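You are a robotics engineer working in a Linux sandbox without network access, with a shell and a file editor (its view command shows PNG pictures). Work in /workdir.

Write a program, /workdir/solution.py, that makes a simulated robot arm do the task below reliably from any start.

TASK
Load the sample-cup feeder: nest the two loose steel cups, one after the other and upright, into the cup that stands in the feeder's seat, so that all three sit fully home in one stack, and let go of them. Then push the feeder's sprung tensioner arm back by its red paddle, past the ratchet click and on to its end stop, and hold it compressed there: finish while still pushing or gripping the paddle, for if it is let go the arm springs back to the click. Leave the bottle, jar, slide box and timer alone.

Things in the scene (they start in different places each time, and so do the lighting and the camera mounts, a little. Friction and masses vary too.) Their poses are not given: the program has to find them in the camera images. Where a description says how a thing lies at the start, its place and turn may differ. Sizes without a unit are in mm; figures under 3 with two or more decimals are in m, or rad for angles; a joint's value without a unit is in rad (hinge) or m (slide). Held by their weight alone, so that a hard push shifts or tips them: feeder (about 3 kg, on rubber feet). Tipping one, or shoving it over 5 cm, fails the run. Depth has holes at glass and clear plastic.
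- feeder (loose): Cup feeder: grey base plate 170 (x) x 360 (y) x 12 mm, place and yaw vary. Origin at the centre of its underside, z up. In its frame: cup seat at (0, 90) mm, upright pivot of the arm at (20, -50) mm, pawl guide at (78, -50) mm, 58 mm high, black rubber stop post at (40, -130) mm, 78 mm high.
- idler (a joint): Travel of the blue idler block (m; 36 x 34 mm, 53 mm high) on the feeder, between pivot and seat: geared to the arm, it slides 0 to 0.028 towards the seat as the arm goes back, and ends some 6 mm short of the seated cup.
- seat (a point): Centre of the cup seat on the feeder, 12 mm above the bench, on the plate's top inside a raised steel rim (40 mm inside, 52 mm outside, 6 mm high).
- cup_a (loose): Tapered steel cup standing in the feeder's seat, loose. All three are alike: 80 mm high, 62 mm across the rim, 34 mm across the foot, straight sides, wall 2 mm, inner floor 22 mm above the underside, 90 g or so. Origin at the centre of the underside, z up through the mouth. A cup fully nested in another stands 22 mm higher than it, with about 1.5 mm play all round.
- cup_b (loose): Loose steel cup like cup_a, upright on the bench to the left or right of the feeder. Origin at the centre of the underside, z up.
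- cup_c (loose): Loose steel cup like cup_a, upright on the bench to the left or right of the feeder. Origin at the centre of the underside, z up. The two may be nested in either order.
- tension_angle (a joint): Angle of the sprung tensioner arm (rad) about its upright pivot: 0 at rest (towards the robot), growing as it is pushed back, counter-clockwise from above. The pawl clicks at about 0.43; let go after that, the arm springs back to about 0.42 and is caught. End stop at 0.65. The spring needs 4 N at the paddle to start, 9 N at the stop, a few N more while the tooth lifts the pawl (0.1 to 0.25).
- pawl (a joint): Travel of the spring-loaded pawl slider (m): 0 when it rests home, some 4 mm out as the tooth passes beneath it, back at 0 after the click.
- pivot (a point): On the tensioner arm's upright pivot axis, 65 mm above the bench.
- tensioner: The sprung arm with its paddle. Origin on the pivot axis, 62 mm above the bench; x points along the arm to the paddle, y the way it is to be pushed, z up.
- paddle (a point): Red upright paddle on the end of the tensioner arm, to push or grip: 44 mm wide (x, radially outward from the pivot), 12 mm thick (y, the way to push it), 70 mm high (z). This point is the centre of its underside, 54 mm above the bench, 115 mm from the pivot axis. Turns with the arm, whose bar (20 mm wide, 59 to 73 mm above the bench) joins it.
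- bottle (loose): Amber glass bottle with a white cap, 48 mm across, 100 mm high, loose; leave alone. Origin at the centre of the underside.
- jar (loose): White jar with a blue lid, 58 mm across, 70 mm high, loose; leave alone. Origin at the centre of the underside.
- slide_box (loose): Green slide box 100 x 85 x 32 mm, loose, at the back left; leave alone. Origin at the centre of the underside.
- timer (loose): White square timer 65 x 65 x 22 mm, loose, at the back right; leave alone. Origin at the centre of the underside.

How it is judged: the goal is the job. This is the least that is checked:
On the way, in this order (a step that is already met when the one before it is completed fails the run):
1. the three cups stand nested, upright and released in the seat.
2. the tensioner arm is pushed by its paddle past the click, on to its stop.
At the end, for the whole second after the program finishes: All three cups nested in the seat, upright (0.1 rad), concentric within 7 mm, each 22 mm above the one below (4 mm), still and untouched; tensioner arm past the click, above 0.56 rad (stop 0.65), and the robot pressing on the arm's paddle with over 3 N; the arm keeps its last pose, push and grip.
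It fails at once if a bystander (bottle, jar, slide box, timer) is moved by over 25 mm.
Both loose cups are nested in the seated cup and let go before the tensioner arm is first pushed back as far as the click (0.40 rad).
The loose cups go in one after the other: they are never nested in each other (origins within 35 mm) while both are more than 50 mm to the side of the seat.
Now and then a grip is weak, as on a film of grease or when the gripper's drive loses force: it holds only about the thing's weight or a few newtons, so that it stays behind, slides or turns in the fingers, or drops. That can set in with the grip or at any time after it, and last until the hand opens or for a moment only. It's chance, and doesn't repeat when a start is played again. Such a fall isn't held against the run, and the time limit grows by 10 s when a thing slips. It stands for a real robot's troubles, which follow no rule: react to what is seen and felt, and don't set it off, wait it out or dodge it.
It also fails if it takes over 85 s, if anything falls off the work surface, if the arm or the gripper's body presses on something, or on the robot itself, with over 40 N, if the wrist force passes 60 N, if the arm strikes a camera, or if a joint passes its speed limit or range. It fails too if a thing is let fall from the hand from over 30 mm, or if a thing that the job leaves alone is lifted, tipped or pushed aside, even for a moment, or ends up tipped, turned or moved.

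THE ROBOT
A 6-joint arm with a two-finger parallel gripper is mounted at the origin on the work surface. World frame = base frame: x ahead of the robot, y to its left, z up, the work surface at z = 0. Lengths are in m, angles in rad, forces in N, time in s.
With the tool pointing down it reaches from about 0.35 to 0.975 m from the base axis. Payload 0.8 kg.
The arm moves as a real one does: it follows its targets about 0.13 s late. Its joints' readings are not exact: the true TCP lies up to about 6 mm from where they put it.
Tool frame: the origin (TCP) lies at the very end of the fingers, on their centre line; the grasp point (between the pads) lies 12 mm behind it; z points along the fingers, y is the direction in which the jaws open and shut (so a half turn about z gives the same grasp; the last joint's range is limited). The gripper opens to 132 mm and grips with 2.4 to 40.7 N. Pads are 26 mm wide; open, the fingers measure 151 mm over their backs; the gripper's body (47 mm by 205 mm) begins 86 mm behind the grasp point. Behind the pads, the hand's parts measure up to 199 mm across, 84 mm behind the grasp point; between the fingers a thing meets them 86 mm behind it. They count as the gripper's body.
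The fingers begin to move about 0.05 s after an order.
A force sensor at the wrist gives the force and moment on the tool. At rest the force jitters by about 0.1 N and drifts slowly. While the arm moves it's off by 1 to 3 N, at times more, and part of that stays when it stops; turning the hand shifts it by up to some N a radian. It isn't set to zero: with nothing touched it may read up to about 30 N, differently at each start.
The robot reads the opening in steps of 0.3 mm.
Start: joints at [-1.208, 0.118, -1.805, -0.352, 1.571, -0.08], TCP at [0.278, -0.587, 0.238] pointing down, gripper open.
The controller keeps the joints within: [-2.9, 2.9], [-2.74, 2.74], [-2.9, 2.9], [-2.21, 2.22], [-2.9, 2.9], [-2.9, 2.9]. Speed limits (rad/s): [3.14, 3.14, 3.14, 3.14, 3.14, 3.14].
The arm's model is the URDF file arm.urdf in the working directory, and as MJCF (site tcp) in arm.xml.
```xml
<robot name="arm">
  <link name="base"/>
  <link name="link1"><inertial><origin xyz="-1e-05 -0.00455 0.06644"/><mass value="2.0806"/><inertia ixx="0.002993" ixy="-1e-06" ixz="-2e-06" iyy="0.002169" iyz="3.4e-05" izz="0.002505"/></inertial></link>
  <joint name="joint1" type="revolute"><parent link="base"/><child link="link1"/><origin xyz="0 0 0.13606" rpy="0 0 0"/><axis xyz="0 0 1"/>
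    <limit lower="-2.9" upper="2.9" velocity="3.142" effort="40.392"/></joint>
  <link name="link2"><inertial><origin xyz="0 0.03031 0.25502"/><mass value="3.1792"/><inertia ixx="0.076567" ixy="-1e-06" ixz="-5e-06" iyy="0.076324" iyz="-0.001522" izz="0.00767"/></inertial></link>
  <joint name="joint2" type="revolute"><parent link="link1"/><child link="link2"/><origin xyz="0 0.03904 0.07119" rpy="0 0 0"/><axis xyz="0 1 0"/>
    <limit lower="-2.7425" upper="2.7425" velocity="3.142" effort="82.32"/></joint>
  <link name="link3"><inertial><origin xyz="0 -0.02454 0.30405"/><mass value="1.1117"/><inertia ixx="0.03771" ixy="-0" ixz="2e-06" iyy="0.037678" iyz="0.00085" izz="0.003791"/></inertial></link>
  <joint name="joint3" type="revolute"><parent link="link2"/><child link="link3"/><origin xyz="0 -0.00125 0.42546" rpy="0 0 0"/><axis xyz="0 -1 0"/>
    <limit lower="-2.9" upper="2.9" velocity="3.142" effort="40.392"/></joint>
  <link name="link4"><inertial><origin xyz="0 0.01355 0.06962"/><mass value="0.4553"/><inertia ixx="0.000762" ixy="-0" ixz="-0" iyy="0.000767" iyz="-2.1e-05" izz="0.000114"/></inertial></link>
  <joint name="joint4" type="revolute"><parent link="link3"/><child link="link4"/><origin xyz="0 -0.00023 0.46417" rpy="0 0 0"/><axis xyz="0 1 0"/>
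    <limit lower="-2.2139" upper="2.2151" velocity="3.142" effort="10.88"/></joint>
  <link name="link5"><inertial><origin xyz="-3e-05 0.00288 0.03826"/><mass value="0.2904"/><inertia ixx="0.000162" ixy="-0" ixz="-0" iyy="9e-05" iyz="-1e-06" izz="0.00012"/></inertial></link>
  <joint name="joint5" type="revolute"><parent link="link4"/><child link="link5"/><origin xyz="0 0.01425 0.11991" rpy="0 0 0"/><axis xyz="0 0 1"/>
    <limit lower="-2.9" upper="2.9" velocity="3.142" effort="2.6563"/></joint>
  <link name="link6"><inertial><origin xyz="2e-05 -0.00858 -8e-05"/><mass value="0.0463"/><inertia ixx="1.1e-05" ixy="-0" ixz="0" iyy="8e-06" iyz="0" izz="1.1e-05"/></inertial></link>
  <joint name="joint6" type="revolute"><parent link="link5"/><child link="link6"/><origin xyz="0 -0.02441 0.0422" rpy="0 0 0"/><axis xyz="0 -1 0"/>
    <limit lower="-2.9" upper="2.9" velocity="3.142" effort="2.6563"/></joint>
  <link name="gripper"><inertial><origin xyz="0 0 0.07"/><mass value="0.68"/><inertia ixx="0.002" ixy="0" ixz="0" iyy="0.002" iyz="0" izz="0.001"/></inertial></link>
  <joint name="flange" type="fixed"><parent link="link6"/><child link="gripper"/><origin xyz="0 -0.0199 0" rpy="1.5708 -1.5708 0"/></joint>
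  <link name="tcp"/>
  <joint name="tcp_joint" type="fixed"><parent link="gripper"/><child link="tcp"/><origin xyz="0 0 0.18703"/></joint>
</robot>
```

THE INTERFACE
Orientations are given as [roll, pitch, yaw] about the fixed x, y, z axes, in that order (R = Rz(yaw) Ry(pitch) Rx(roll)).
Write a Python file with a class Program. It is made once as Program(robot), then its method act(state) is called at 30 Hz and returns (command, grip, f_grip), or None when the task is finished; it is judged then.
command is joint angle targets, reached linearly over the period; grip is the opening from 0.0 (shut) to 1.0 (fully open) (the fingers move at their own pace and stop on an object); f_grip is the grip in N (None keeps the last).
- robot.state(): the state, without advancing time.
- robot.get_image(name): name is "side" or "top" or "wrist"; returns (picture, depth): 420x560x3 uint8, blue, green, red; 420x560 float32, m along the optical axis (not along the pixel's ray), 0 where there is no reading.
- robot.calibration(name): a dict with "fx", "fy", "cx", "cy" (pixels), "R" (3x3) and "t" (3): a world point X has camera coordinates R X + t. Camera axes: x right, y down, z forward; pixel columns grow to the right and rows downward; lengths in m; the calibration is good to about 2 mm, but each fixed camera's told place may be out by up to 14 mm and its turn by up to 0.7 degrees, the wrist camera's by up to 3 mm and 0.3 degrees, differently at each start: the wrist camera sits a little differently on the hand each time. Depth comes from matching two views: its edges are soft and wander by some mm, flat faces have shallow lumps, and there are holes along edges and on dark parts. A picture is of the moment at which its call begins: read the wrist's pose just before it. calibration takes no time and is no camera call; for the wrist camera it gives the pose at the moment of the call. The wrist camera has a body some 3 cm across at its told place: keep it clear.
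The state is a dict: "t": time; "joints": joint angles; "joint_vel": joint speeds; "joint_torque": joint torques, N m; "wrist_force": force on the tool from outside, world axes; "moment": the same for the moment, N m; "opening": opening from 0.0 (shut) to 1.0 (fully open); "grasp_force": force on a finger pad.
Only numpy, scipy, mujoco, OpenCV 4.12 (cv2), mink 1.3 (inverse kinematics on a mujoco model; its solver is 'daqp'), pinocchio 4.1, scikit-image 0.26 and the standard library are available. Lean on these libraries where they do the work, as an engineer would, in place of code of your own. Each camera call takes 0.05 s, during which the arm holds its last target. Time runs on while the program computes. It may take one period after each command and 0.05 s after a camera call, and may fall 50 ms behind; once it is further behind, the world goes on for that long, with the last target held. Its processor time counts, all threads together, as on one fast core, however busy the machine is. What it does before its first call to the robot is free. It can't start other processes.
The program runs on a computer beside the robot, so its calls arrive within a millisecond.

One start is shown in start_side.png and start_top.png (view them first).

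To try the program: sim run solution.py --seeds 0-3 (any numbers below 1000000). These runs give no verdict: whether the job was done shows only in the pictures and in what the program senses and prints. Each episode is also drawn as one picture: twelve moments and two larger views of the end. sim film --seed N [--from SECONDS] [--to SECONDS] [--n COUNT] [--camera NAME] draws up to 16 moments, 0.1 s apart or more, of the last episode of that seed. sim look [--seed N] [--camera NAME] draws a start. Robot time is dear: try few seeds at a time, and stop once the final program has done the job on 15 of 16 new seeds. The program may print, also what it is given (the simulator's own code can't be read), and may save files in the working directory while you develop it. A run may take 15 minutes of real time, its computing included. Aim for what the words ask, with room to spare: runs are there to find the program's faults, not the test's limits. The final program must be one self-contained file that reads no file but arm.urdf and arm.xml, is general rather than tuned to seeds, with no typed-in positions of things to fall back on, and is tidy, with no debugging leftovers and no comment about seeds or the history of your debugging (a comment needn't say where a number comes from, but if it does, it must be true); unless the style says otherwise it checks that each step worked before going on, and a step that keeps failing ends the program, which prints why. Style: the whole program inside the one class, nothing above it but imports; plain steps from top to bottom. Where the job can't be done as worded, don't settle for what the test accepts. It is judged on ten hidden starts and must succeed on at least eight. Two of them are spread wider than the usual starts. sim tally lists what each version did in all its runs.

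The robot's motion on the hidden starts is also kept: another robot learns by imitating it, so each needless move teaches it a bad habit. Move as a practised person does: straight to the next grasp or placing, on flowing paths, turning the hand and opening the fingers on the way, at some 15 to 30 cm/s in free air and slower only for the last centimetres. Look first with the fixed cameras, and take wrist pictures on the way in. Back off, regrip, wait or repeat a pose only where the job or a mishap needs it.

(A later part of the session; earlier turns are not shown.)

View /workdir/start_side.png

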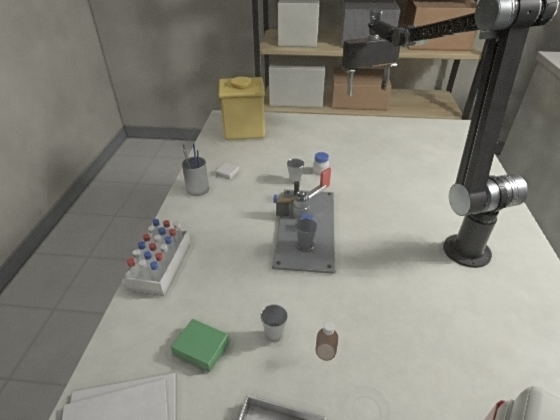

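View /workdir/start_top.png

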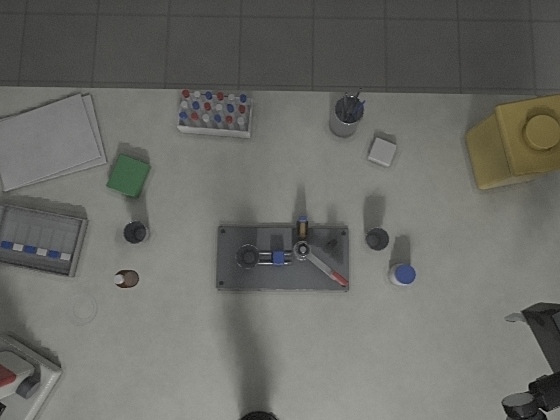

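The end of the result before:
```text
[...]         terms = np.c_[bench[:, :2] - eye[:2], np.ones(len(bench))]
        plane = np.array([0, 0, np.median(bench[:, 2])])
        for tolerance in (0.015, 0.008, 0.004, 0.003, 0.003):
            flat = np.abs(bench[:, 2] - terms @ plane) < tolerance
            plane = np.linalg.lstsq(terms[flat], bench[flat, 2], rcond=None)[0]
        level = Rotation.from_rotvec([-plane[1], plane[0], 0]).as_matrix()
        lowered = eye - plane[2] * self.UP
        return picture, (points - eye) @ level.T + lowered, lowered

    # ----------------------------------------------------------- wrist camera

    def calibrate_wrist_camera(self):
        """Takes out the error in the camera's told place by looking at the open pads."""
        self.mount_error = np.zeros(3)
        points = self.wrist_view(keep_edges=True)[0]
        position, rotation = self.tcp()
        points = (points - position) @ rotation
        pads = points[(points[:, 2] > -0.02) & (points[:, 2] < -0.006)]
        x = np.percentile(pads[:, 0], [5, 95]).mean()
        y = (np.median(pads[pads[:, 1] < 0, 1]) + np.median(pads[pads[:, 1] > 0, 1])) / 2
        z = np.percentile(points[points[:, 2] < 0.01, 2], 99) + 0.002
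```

```bash
cd /workdir; PYTHONPATH=dev python - <<'E'
from ed import Ed
e=Ed('solution.py')
e.rep("colours[..., 2] > 1.5 * colours","colours[..., 2] > 1.25 * colours")
e.rep("(colours[..., 2] > 40)","(colours[..., 2] > 25)")
e.rep("(score > 0.3)","(score > 0.25)")
e.rep("self.agreement(near, eye, cup) > 0.6\n","self.agreement(near, eye, cup) > 0.55\n")
e.rep("if len(feet) == 3 and feet[1][2] < self.PLATE_TOP / 2 < feet[2][2]:","if len(feet) == 3 and feet[2][2] - feet[1][2] > self.PLATE_TOP / 3:")
e.between("        height = max(self.tallest_between(start, goal) + hang","    def tallest_between",'''        route = [start, goal]
        line = np.linspace(start, goal, 21)
        nearest = np.argmin(self.apart(line, (0, 0)))
        stretch = self.INNER_REACH / self.apart(line[nearest], (0, 0))
        if stretch > 1 and 2 < nearest < 18:
            route.insert(1, line[nearest] * [stretch, stretch, 1, 1, 1, 1])
        tallest = max(self.tallest_between(*leg) for leg in zip(route, route[1:]))
        height = max(tallest + hang + self.HEADROOM, goal[2] + drop)
        rise = np.r_[start[:2], max(height, start[2]), start[3:]]
        over = [np.r_[pose[:2], height, pose[3:]] for pose in route[1:]]
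        return self.follow([start, rise, *over, goal], final_speed)

''')
e.rep('''in one curve.

        A load''','''in one curve, keeping away from the robot's base.

        A load''')
e.rep("    HEADROOM = 0.035\n","    HEADROOM, INNER_REACH = 0.035, 0.37\n")
e.save()
E
cat > dev/off5.py <<'E'
from off import *
p=Program(Fake(load(0))); p.calibrate_wrist_camera(); p.survey()
for z in (0.065,0.15,0.2):
    print(z,[r for r in np.arange(.24,.4,.01).round(2).tolist() if p.can_reach(np.array([r*np.cos(.5),-r*np.sin(.5),z,np.pi,0,-.5]))][:1])
for g in ([.3,.35],[.25,.5],[.4,.35],[.72,.45],[.3,-.3]):
    p=Program(Fake(load(0))); p.calibrate_wrist_camera(); p.survey(); Q=[];R=[];err=0
    for _ in p.travel(np.array([*g,.065,np.pi,0,0.3]),.08):
        Q.append(p.next_joints()); R.append(np.hypot(*p.pose[:2])); err=max(err,np.abs(p.tcp_task.compute_error(p.commanded)).max())
    print(g,'min r %.3f'%min(R),'max|q|',np.abs(Q).max(0),'err %.4f'%err,'qd',np.abs(np.diff(Q,axis=0)).max()*30,len(Q)/30)
E
OMP_NUM_THREADS=1 python dev/off5.py; OMP_NUM_THREADS=1 python dev/off.py | cut -c1-200
```

```text
0.065 [0.3]
0.15 [0.24]
0.2 [0.24]
[0.3, 0.35] min r 0.358 max|q| [1.2 0.5 2.6 0.8 1.6 0.4] err 0.0000 qd 0.7651525130567118 4.3
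[0.25, 0.5] min r 0.360 max|q| [1.2 0.6 2.6 0.8 1.6 0.7] err 0.0000 qd 0.7608012366483704 4.9
[0.4, 0.35] min r 0.367 max|q| [1.2 0.5 2.6 0.8 1.6 0.3] err 0.0000 qd 0.7433654827269309 4.3
[0.72, 0.45] min r 0.483 max|q| [1.2 0.7 2.2 0.5 1.6 0.3] err 0.0000 qd 0.6452206976973796 5.0
[0.3, -0.3] min r 0.424 max|q| [1.2 0.3 2.5 0.8 1.6 1.2] err 0.0000 qd 0.8882001670809808 2.1666666666666665
0 seat [589.3 147.6  12.8] [ 449.9 -481.8    3.6] [501.9 322.2   1.2] ang 133.3 ['yaw -0.82 room 77', 'yaw -1.00 room 40'] 34 263 ms
1 seat [520.1 204.2  13. ] [ 637.8 -291.5   -0.2] [477.3 432.9  -0.2] ang 134.5 ['yaw -0.43 room 117', 'yaw -1.01 room 36'] 65 295 ms
2 seat [606.3 -37.   10.8] [397.5 354.1  -0.8] [543.3 366.2  -0.2] ang 135.5 ['yaw -1.02 room 67', 'yaw -1.15 room 64'] 47 279 ms
3 seat [473.  -50.3  12.4] [ 484.2 -466.5    0.2] [526.6 294.9   0.1] ang 135.2 ['yaw -0.77 room 99', 'yaw -1.06 room 87'] 58 310 ms
4 seat [557.  199.8  13.2] [ 509.6 -370.7    1.6] [ 411.2 -273.5    0.4] ang 134.4 ['yaw -0.63 room 96', 'yaw -0.59 room 101'] 50 364 ms
5 seat [639.3 171.2  13. ] [533.  329.1   0.5] [372.3 409.1  -0.1] ang 134.4 ['yaw -1.02 room 120', 'yaw -0.91 room 65'] 55 335 ms
6 seat [601.5 127.8  12.3] [ 477.5 -383.1    0.2] [510.5 419.5  -0.3] ang 132.7 ['yaw -0.68 room 39', 'yaw 1.04 room 32'] 56 294 ms
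7 seat [631.4  37.5  12. ] [ 511.7 -448.5    0.5] [437.2 445.7  -1.3] ang 135.0 ['yaw -0.72 room 73', 'yaw 0.62 room 36'] 48 302 ms
8 seat [508.1  85.5  11.4] [ 456.7 -372.     1.1] [356.6 385.3   1. ] ang 132.1 ['yaw -0.68 room 53', 'yaw -0.92 room 47'] 47 330 ms
9 seat [644.7  25.5  11.6] [ 355.3 -271.3   -0.5] [ 582.9 -310.9    0.3] ang 135.1 ['yaw -0.65 room 176', 'yaw -0.49 room 36'] 54 291 ms
10 seat [613.3  27.1  12.5] [ 360.2 -282.5    0.1] [533.2 396.7  -0.8] ang 135.5 ['yaw -0.67 room 94', 'yaw -0.76 room 31'] 58 324 ms
11 seat [604.7 165.7  12. ] [517.  319.5   0.2] [460.9 397.8   0.6] ang 134.7 ['yaw -1.02 room 64', 'yaw -1.03 room 57'] 60 315 ms
12 seat [645.5 133.5  11.3] [ 462.  -455.6    0.3] [566.2 409.6  -2.5] ang 134.9 ['yaw -0.78 room 80', 'yaw -1.12 room 87'] 55 290 ms
13 seat [516.8 164.2  12.4] [ 660.7 -268.2   -0. ] [515.9 406.9   1. ] ang 135.5 ['yaw -0.39 room 116', 'yaw -1.08 room 65'] 63 345 ms
14 seat [595.8  32.2  12. ] [ 478.1 -277.8    0.5] [510.3 362.5   2.1] ang 134.5 ['yaw -0.53 room 89', 'yaw -0.26 room 36'] 49 367 ms
15 seat [576.9   8.7  12.8] [ 332.3 -290.1    0.1] [504.7 286.3   0.4] ang 136.2 ['yaw -0.72 room 74', 'yaw -1.05 room 78'] 48 315 ms
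```

```bash
cd /workdir; cat > dev/ends.py <<'E'
import cv2,numpy as np,re,sys
t=open('/tmp/o.txt').read(); rows=[]
for s,f in re.findall(r'seed (\d+) drawn, picture: (\S+)',t):
    a=cv2.imread(f); w=cv2.resize(a[675:,:600],(400,300),interpolation=cv2.INTER_AREA)
    side=cv2.resize(a[450+60:450+200,900+60:900+210],(320,300),interpolation=cv2.INTER_CUBIC)
    top=cv2.resize(a[675+90:675+340,640:1140],(600,300)); first=None
    o=cv2.convertScaleAbs(np.hstack([w,side,top[:,100:480]]),alpha=1.3); cv2.putText(o,s,(5,25),0,.9,(0,255,255),2); rows.append(o)
rows+=[rows[0]*0]*(len(rows)%2)
cv2.imwrite('/workdir/pics/w.png',np.vstack([np.hstack(rows[i:i+2]) for i in range(0,len(rows),2)]))
E
sim run solution.py --seeds 100-107 > /tmp/o.txt 2>&1; grep -v "drawn\|printed" /tmp/o.txt; python dev/ends.py
```

View /workdir/pics/w.png

```text
seed 100: ran (19.4 s, 0.12 s of it while the program computed)
  peaks (forces smoothed over 0.04 s; joint_speed as a share of its limit): {'wrist_N': 26.27, 'joint_speed': 0.35}
    Done: three cups nested, tensioner held on its stop.
seed 101: ran (18.51 s, 0.12 s of it while the program computed)
  peaks (forces smoothed over 0.04 s; joint_speed as a share of its limit): {'wrist_N': 26.16, 'joint_speed': 0.29}
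    Done: three cups nested, tensioner held on its stop.
seed 102: ran (19.41 s, 0.12 s of it while the program computed)
  peaks (forces smoothed over 0.04 s; joint_speed as a share of its limit): {'wrist_N': 25.96, 'joint_speed': 0.36}
    Done: three cups nested, tensioner held on its stop.
seed 103: ran (17.77 s, 0.12 s of it while the program computed)
  peaks (forces smoothed over 0.04 s; joint_speed as a share of its limit): {'wrist_N': 25.1, 'joint_speed': 0.3}
    Done: three cups nested, tensioner held on its stop.
seed 104: ran (20.84 s, 0.12 s of it while the program computed)
  peaks (forces smoothed over 0.04 s; joint_speed as a share of its limit): {'wrist_N': 24.87, 'joint_speed': 0.33}
    Done: three cups nested, tensioner held on its stop.
seed 105: ran (19.27 s, 0.12 s of it while the program computed)
  peaks (forces smoothed over 0.04 s; joint_speed as a share of its limit): {'wrist_N': 25.98, 'joint_speed': 0.3}
    Done: three cups nested, tensioner held on its stop.
seed 106: ran (20.28 s, 0.1 s of it while the program computed)
  peaks (forces smoothed over 0.04 s; joint_speed as a share of its limit): {'wrist_N': 25.39, 'joint_speed': 0.34}
    Done: three cups nested, tensioner held on its stop.
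seed 107: ran (20.51 s, 0.11 s of it while the program computed)
  peaks (forces smoothed over 0.04 s; joint_speed as a share of its limit): {'wrist_N': 25.07, 'joint_speed': 0.28}
    The cup slipped out of the fingers.
    Done: three cups nested, tensioner held on its stop.
8 run
```

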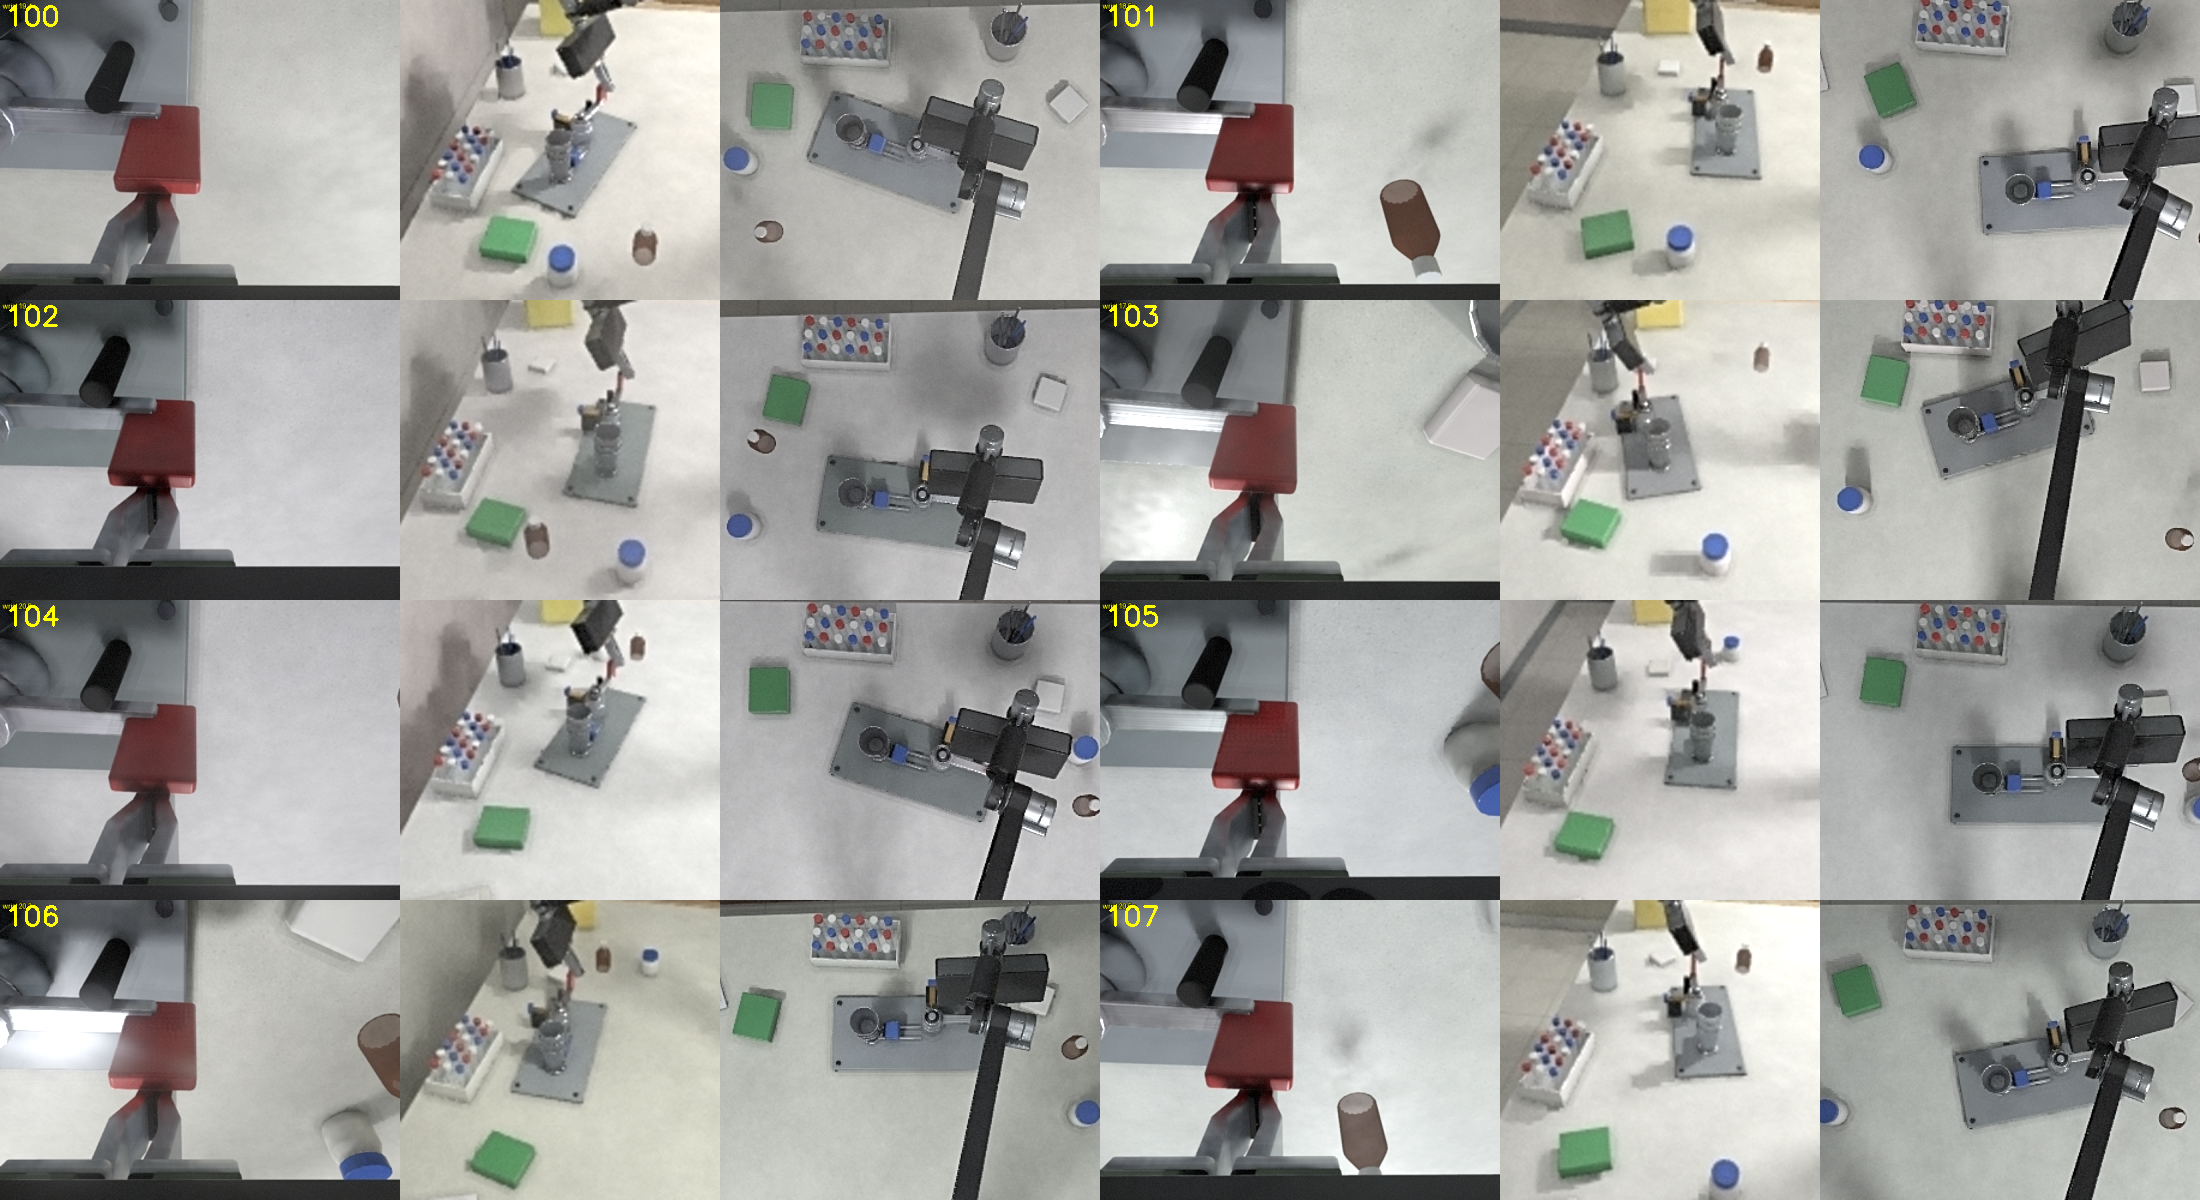

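```bash
cd /workdir; cat > dev/pen.py <<'E'
from off import *
for i in (0,9):
    d=load(i); p=Program(Fake(d)); im,P,eye=p.fixed_view('side'); c=d['side'][2]
    m=(p.apart(P,(0.86,-0.225))<0.07)&(P[...,2]>0.1); print(np.nanmax(P[m][:,2]))
    big=cv2.resize(im,None,fx=6,fy=6,interpolation=cv2.INTER_CUBIC)
    for z in (0.1,0.13,0.16,0.19):
        X=c['R']@np.array([0.86,-0.225,z])+c['t']; u=(X[0]/X[2]*c['fx']+c['cx'])*6; v=(X[1]/X[2]*c['fy']+c['cy'])*6
        cv2.line(big,(int(u)+60,int(v)),(int(u)+120,int(v)),(0,0,255),1); cv2.putText(big,str(z),(int(u)+125,int(v)),0,.5,(0,0,255))
    if i==0: o=big[int(v)-100:int(v)+400,int(u)-200:int(u)+300]
a=cv2.imread([l.split()[-1] for l in open('/tmp/o.txt') if 'seed 103 drawn' in l][0])
cv2.imwrite('/workdir/pics/w.png',np.hstack([o,cv2.resize(a[450+45:450+135,900+70:900+160],(500,500),interpolation=cv2.INTER_CUBIC),cv2.resize(a[675+40:675+240,820:1020],(500,500))]))
E
python dev/pen.py
```

View /workdir/pics/w.png

```text
0.1355667831165155
0.12859056364867694
```

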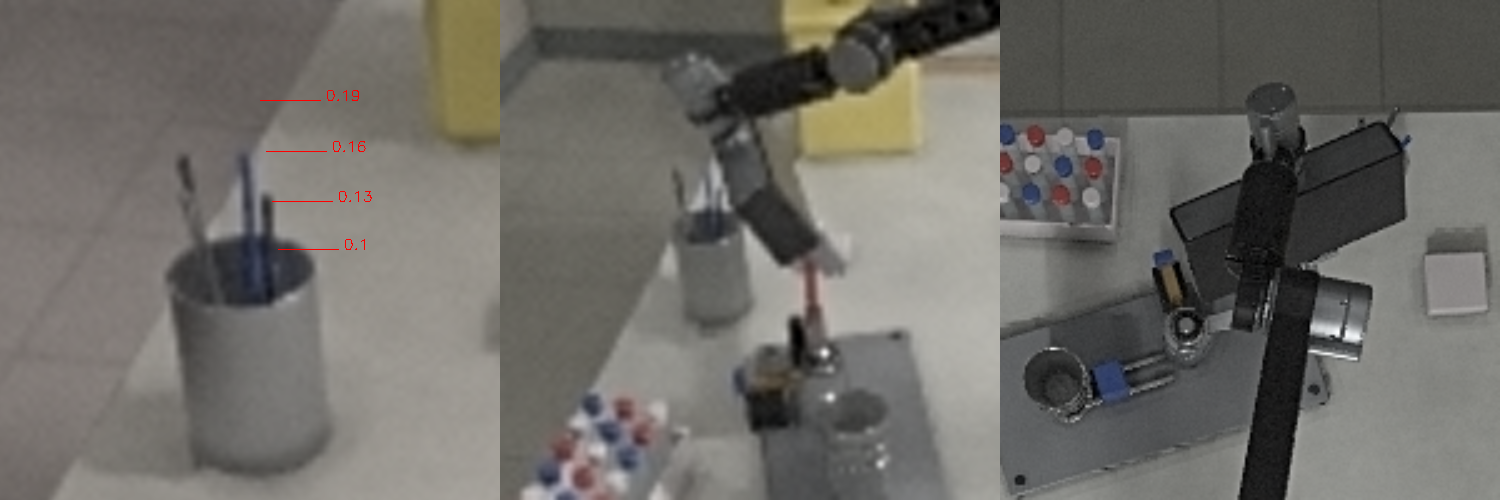

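```bash
cd /workdir; cat > dev/catch.py <<'E'
import numpy as np
_n={}; exec(open('/workdir/dev/wrap.py').read(),_n); W=_n['Program']
class Program(W):
    n=0
    def carry_in(s):
        s.n+=1; yield from super().carry_in(); s.say('carry end',s.height_over_goal()*1e3)
    def nest_pose(s,y):
        return super().nest_pose(y)+np.array([0.016*(s.n==1),0,0,0,0,0])
E
sed -i '/def tension/,+1d' dev/drop.py
sim run dev/catch.py --seeds 33 | grep -v "fit pick\|picture\|pushed\|paddle"; sim run dev/drop.py --seeds 34-37 > /tmp/o.txt 2>&1; grep -v "fit \|picture\|pushed\|paddle T\|home \|printed\|turn" /tmp/o.txt; python dev/ends.py
```

View /workdir/pics/w.png

```text
seed 33: ran (21.28 s, 0.12 s of it while the program computed)
  peaks (forces smoothed over 0.04 s; joint_speed as a share of its limit): {'wrist_N': 26.41, 'joint_speed': 0.35}
  printed:
    0.00 tag 577_131 mount [ 4.  -0.1 -1.5]
    2.50 picked True gap 60.9 yaw -0.73 err [ 0.1 -1.3  1.1]
    5.33   fit nest moved [ 1.2 -0.2 -0.3] axis [ -1.8  -0.8 100. ]
    5.33   fit nest moved [-5.3  2.5  0.4] axis [  0.   0. 100.]
    5.68   fit nest moved [-0.3  0.1  0.2] axis [ -0.6  -1.8 100. ]
    5.97 carry end 56.64352643856535
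    The cup caught on the way in; lifting it again.
    5.97   fit nest moved [3.2 0.2 0.2] axis [-5.5 -0.2 99.9]
    5.97   fit nest NONE
    6.05   fit nest moved [5.9 0.1 0.6] axis [-13.2   0.1  99.1]
    6.05   fit nest NONE
    6.77   fit nest moved [-5.9 -0.2  0.2] axis [ 8.   0.6 99.7]
    6.77   fit nest moved [-0.1 -1.6 -0.1] axis [  0.   0. 100.]
    7.98 carry end 0.917676071342105
    8.15   fit nest moved [-0.6  1.1 -0.2] axis [ -1.   -0.7 100. ]
    8.15 home True 2
    8.15 nested True held [ 3.2 -0.9 64.9] [ -5.7   0.7 -99.8] err [1.3 1.2 1.7]
    11.67 picked True gap 60.6 yaw -0.04 err [-0.4 -1.4  0.8]
    14.23   fit nest moved [ 0.8 -0.9 -0.1] axis [ -0.1  -0.2 100. ]
    14.23   fit nest moved [-0.3 -0.3  0.4] axis [  0.   0. 100.]
    14.58   fit nest moved [ 0.4 -0.2 -0. ] axis [ -0.5  -0.2 100. ]
    15.60 carry end 0.7961292758025817
    15.77   fit nest moved [-0.3  0.2 -0.4] axis [ -0.8  -0.1 100. ]
    15.77 home True 3
    15.77 nested True held [ 1.4 -0.5 65. ] [  -1.9    0.1 -100. ] err [1.2 0.4 1.5]
    19.98 held 0.666 14.0 23.1
    Done: three cups nested, tensioner held on its stop.
1 run
seed 34: ran (35.61 s, 0.82 s of it while the program computed)
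  peaks (forces smoothed over 0.04 s; joint_speed as a share of its limit): {'wrist_N': 23.69, 'joint_speed': 0.65}
    0.00 tag 501_51 mount [-0.7 -1.4 -0.7]
    4.76 picked True gap 60.6 yaw -1.12 err [0.3 1.7 1.4]
    4.76 will drop at 5.76
    The cup slipped out of the fingers.
    6.22 nested False held [ 1.5  1.2 65.4] [  -0.3   -0.2 -100. ] err [-28.2 121.1 119.5]
    8.94   recount 1
    8.94   search top [462.  242.4  19.5] [-69.5  69.6  18.3]
    9.19   recount 1
    9.19   search top [463.7 238.1  18.4] [-67.5  71.9  16.4]
    14.31 picked True gap 60.9 yaw -0.79 err [  0.6 -14.4  -7.5]
    17.12 nested True held [11.6 -1.2 70.6] [ -9.3   1.2 -99.6] err [1.6 0.4 1.7]
    19.84 picked True gap 59.5 yaw -0.63 err [0.  1.4 1. ]
    19.84 will drop at 20.58
    The cup slipped out of the fingers.
    21.04 nested False held [ 0.7  1.2 65. ] [   0.1   -0.2 -100. ] err [ 37.6 266.7 116. ]
    22.23   recount 2
    22.23   search top NONE
    22.23   search side [519.3 372.3  16.7] [-95.1 -25.1  18.3]
    22.54   recount 2
    22.54   search top NONE
    22.54   search side [517.6 372.2  16.2] [-94.5 -25.2  20.8]
    27.01 picked True gap 60.9 yaw 0.26 err [  3.8 -11.2  -6.1]
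    30.16 nested True held [56.   2.5 49.7] [-68.7  -3.5 -72.5] err [-0.2  0.5 -0. ]
    34.31 held 0.660 11.7 20.6
    Done: three cups nested, tensioner held on its stop.
seed 35: ran (36.18 s, 0.88 s of it while the program computed)
  peaks (forces smoothed over 0.04 s; joint_speed as a share of its limit): {'wrist_N': 25.63, 'joint_speed': 0.54}
    0.00 tag 523_-18 mount [-0.9  0.3  0.6]
    2.79 picked True gap 59.5 yaw -0.60 err [ 0.3 -1.1  1. ]
    2.79 will drop at 4.74
    The cup slipped out of the fingers.
    5.21 nested False held [-0.4 -0.5 70.4] [  -0.7    0.3 -100. ] err [  2.2 -14.  107.2]
    8.57   recount 1
    8.57   search top NONE
    8.57   search side [ 387.8 -262.8   18. ] [92.6 33.2 18. ]
    8.90   recount 1
    8.90   search top NONE
    8.90   search side [ 384.5 -265.5   18.7] [92.3 35.5 15. ]
    13.18 picked True gap 60.9 yaw 0.34 err [-2.8 -5.4 -6.4]
    16.00 nested True held [-71.2   0.6  30.6] [ 86.7  -1.3 -49.8] err [0.4 1.  1.4]
    19.28 picked True gap 60.2 yaw 1.25 err [0.6 0.4 0.9]
    19.28 will drop at 21.58
    The cup slipped out of the fingers.
    22.10 nested False held [-0.6 -0.5 64.9] [   0.1    0.1 -100. ] err [  2.8  15.3 111.2]
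    25.13   recount 2
    25.13   search top [507.8  58.1  12.1] [ 4.1  1.1 99.9]
    25.39   recount 2
    25.39   search top [510.1  54.2  13.4] [ 1.7  6.5 99.8]
    28.02 picked True gap 59.5 yaw -1.29 err [0.3 1.6 0.7]
    30.62 nested True held [ 3.1  0.3 65.1] [  -0.5   -0.8 -100. ] err [ 1.  -0.7  1.2]
    34.88 held 0.656 11.9 20.4
    Done: three cups nested, tensioner held on its stop.
seed 36: ran (31.63 s, 0.87 s of it while the program computed)
  peaks (forces smoothed over 0.04 s; joint_speed as a share of its limit): {'wrist_N': 25.59, 'joint_speed': 0.65}
    0.00 tag 544_-4 mount [ 1.5  0.9 -0.3]
    2.64 picked True gap 60.6 yaw -0.66 err [ 0.4 -0.2  0.6]
    2.64 will drop at 3.05
    The cup slipped out of the fingers.
    3.51 nested False held [-0.5 -0.  64.6] [   0.1    0.1 -100. ] err [ -37.1 -391.1   86.6]
    4.66   recount 1
    4.66   search top [ 484.1 -369.3   15.5] [-75.4  63.5  17.1]
    4.92   recount 1
    4.92   search top [ 484.7 -368.5   15.6] [-76.6  62.1  16.4]
    9.31 picked True gap 60.9 yaw -0.70 err [-2.1  6.6 -9.2]
    12.49 nested True held [52.1 -0.4 47.3] [-68.7   0.2 -72.7] err [0.7 0.4 0.6]
    15.54 picked True gap 60.6 yaw -0.00 err [0.1 0.5 0.6]
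    15.54 will drop at 16.01
    The cup slipped out of the fingers.
    16.48 nested False held [-0.2  0.5 64.6] [   0.1   -0.  -100. ] err [-127.8  343.7   77.4]
    17.62   recount 2
    17.62   search top [404.8 325.   25. ] [-64.9 -75.3  10.5]
    17.90   recount 2
    17.90   search top [398.9 321.6  25.7] [-61.6 -77.7  12.9]
    18.16   recount 2
    18.16   search top [402.7 325.1  24.7] [-59.6 -79.4  12.2]
    22.63 picked True gap 60.9 yaw 0.93 err [-10.5   3.7  -8. ]
    25.92 nested True held [60.1 -2.5 38.4] [-79.1   2.8 -61.1] err [-0.2 -0.1 -0.4]
    30.33 held 0.665 12.4 21.3
    Done: three cups nested, tensioner held on its stop.
seed 37: ran (12.5 s, 0.12 s of it while the program computed)
  peaks (forces smoothed over 0.04 s; joint_speed as a share of its limit): {'wrist_N': 8.17, 'joint_speed': 0.41}
    0.00 tag 457_66 mount [ 0.2 -0.9  1. ]
    2.83 picked True gap 59.5 yaw -1.60 err [1.  0.8 0.8]
    2.83 will drop at 3.15
    The cup slipped out of the fingers.
    3.63 nested False held [ 0.7  1.  64.8] [   0.2   -0.  -100. ] err [  97.  -410.5   75.9]
    6.08 picked True gap 60.9 yaw -1.77 err [-0.6 -2.2  1. ]
    The cup caught on the way in; lifting it again.
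    The cup caught on the way in; lifting it again.
    The cup caught on the way in; lifting it again.
    Stopped: the cup will not go into the stack.
4 run
```

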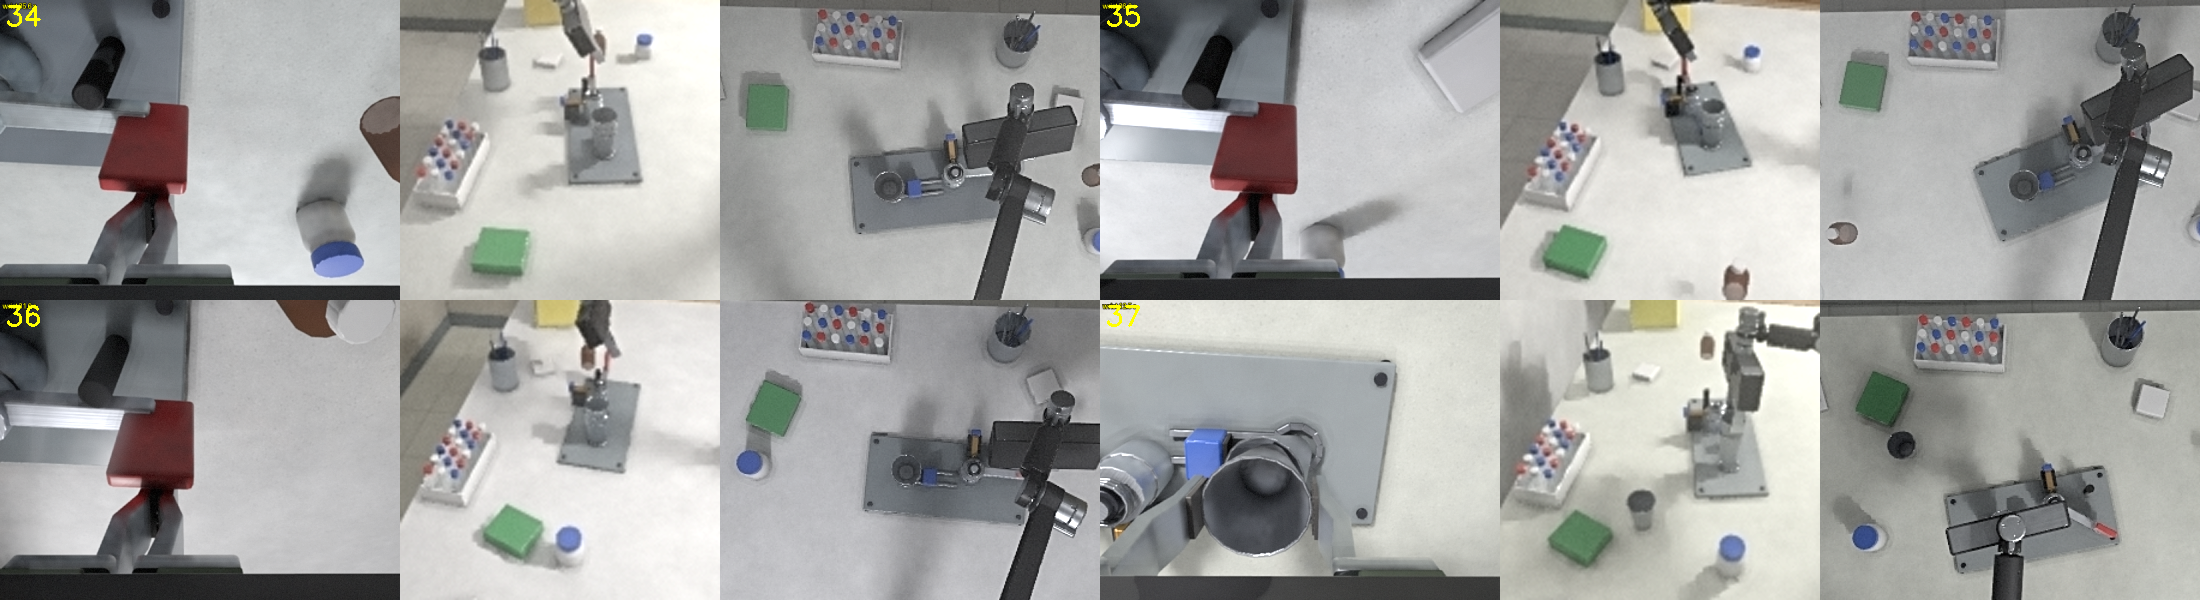

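```bash
cd /workdir; PYTHONPATH=dev python - <<'E'
from ed import Ed
e=Ed('solution.py')
e.between("    def yaw_to_see_stack","    def nest_pose",'''    def yaw_to_see_stack(self, place, yaw):
        """The nearest yaw in the wrist's range at which a cup carried from here does not hide the stack."""
        radial = self.bearing(self.stack)
        yaws = radial + np.r_[np.linspace(-2.1, 2.1, 85), np.clip(yaw - radial, -2.1, 2.1)]
        if self.apart(place, self.stack) > 0.07:
            yaws = yaws[np.cos(yaws - self.bearing(self.stack - place[:3])) > np.cos(1.4)]
        return yaws[np.argmin(np.abs(yaws - yaw))]

''')
e.rep("99) + 0.002\n","99) + 0.002  # soft edges trim the finger ends\n")
e.save()
E
cat > dev/sweep.py <<'E'
from off import *
rng=np.random.default_rng(0); d=load(0); worst=np.zeros(6); bad=0; turn=[]; rooms=[]
for n in range(120):
    p=Program(Fake(d)); fy=rng.uniform(-.7,.7); o=np.array([rng.uniform(.42,.74),rng.uniform(-.2,.2),0]); R=cv2.Rodrigues(np.array([0,0,fy]))[0]
    p.stack=o+R@[0,.09,.012]; p.stacked=1; p.pivot=o+R@[.02,-.05,.124]; p.rest_bearing=fy-2.21
    cups=[np.array([rng.uniform(.28,.72),rng.choice([-1,1])*rng.uniform(.27,.55),0]) for _ in range(2)]
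    a=np.linspace(0,6.28,24); ob=[(o+R@[-.05,-.14,.124])[None]]
    for c in cups:
        t=rng.uniform(0,6.28); ob.append(c+.085*np.array([np.cos(t),np.sin(t),0])+np.c_[.028*np.cos(a),.028*np.sin(a),0*a+.1])
    p.obstacles=np.vstack(ob); p.held=(np.array([0,0,.064]),np.array([0,0,-1.])); err=0; Q=[]
    def run(g):
        global err
        for _ in g:
            Q.append(p.next_joints()); err=max(err,np.abs(p.tcp_task.compute_error(p.commanded)).max())
    for c in cups:
        y0=p.pose[5]; l,y=p.choose_grasp((c,p.UP),False); g=p.grasp_pose((c,p.UP),l,y); rooms.append(p.room_for_hand(g,p.obstacles)); run(p.travel(g,.08))
        y2=p.choose_nest_yaw(); turn.append((abs(y-y0),abs(y2-y))); run(p.travel(p.nest_pose(y2),.03,.065,.118)); p.stack=p.stack+[0,0,.022]
    run(p.travel(p.push_pose(-.13),.12,drop=.04))
    def arc():
        for x in np.arange(-.13,.8,.025): p.pose=p.push_pose(x); yield
    run(arc()); worst=np.maximum(worst,np.abs(Q).max(0))
    if err>0.002: bad+=1; print(n,'err %.3f'%err,o*1e3,fy,[c*1e3 for c in cups],np.abs(Q).max(0))
print(bad,worst,np.max(turn,0),np.mean(turn,0),np.percentile(rooms,[0,5,50])*1e3)
E
OMP_NUM_THREADS=1 python dev/sweep.py
```

```text
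0 [1.2 0.9 2.6 0.8 2.  1.8] [2.6 1.7] [0.6 0.3] [12.1 29.2 34.5]
```

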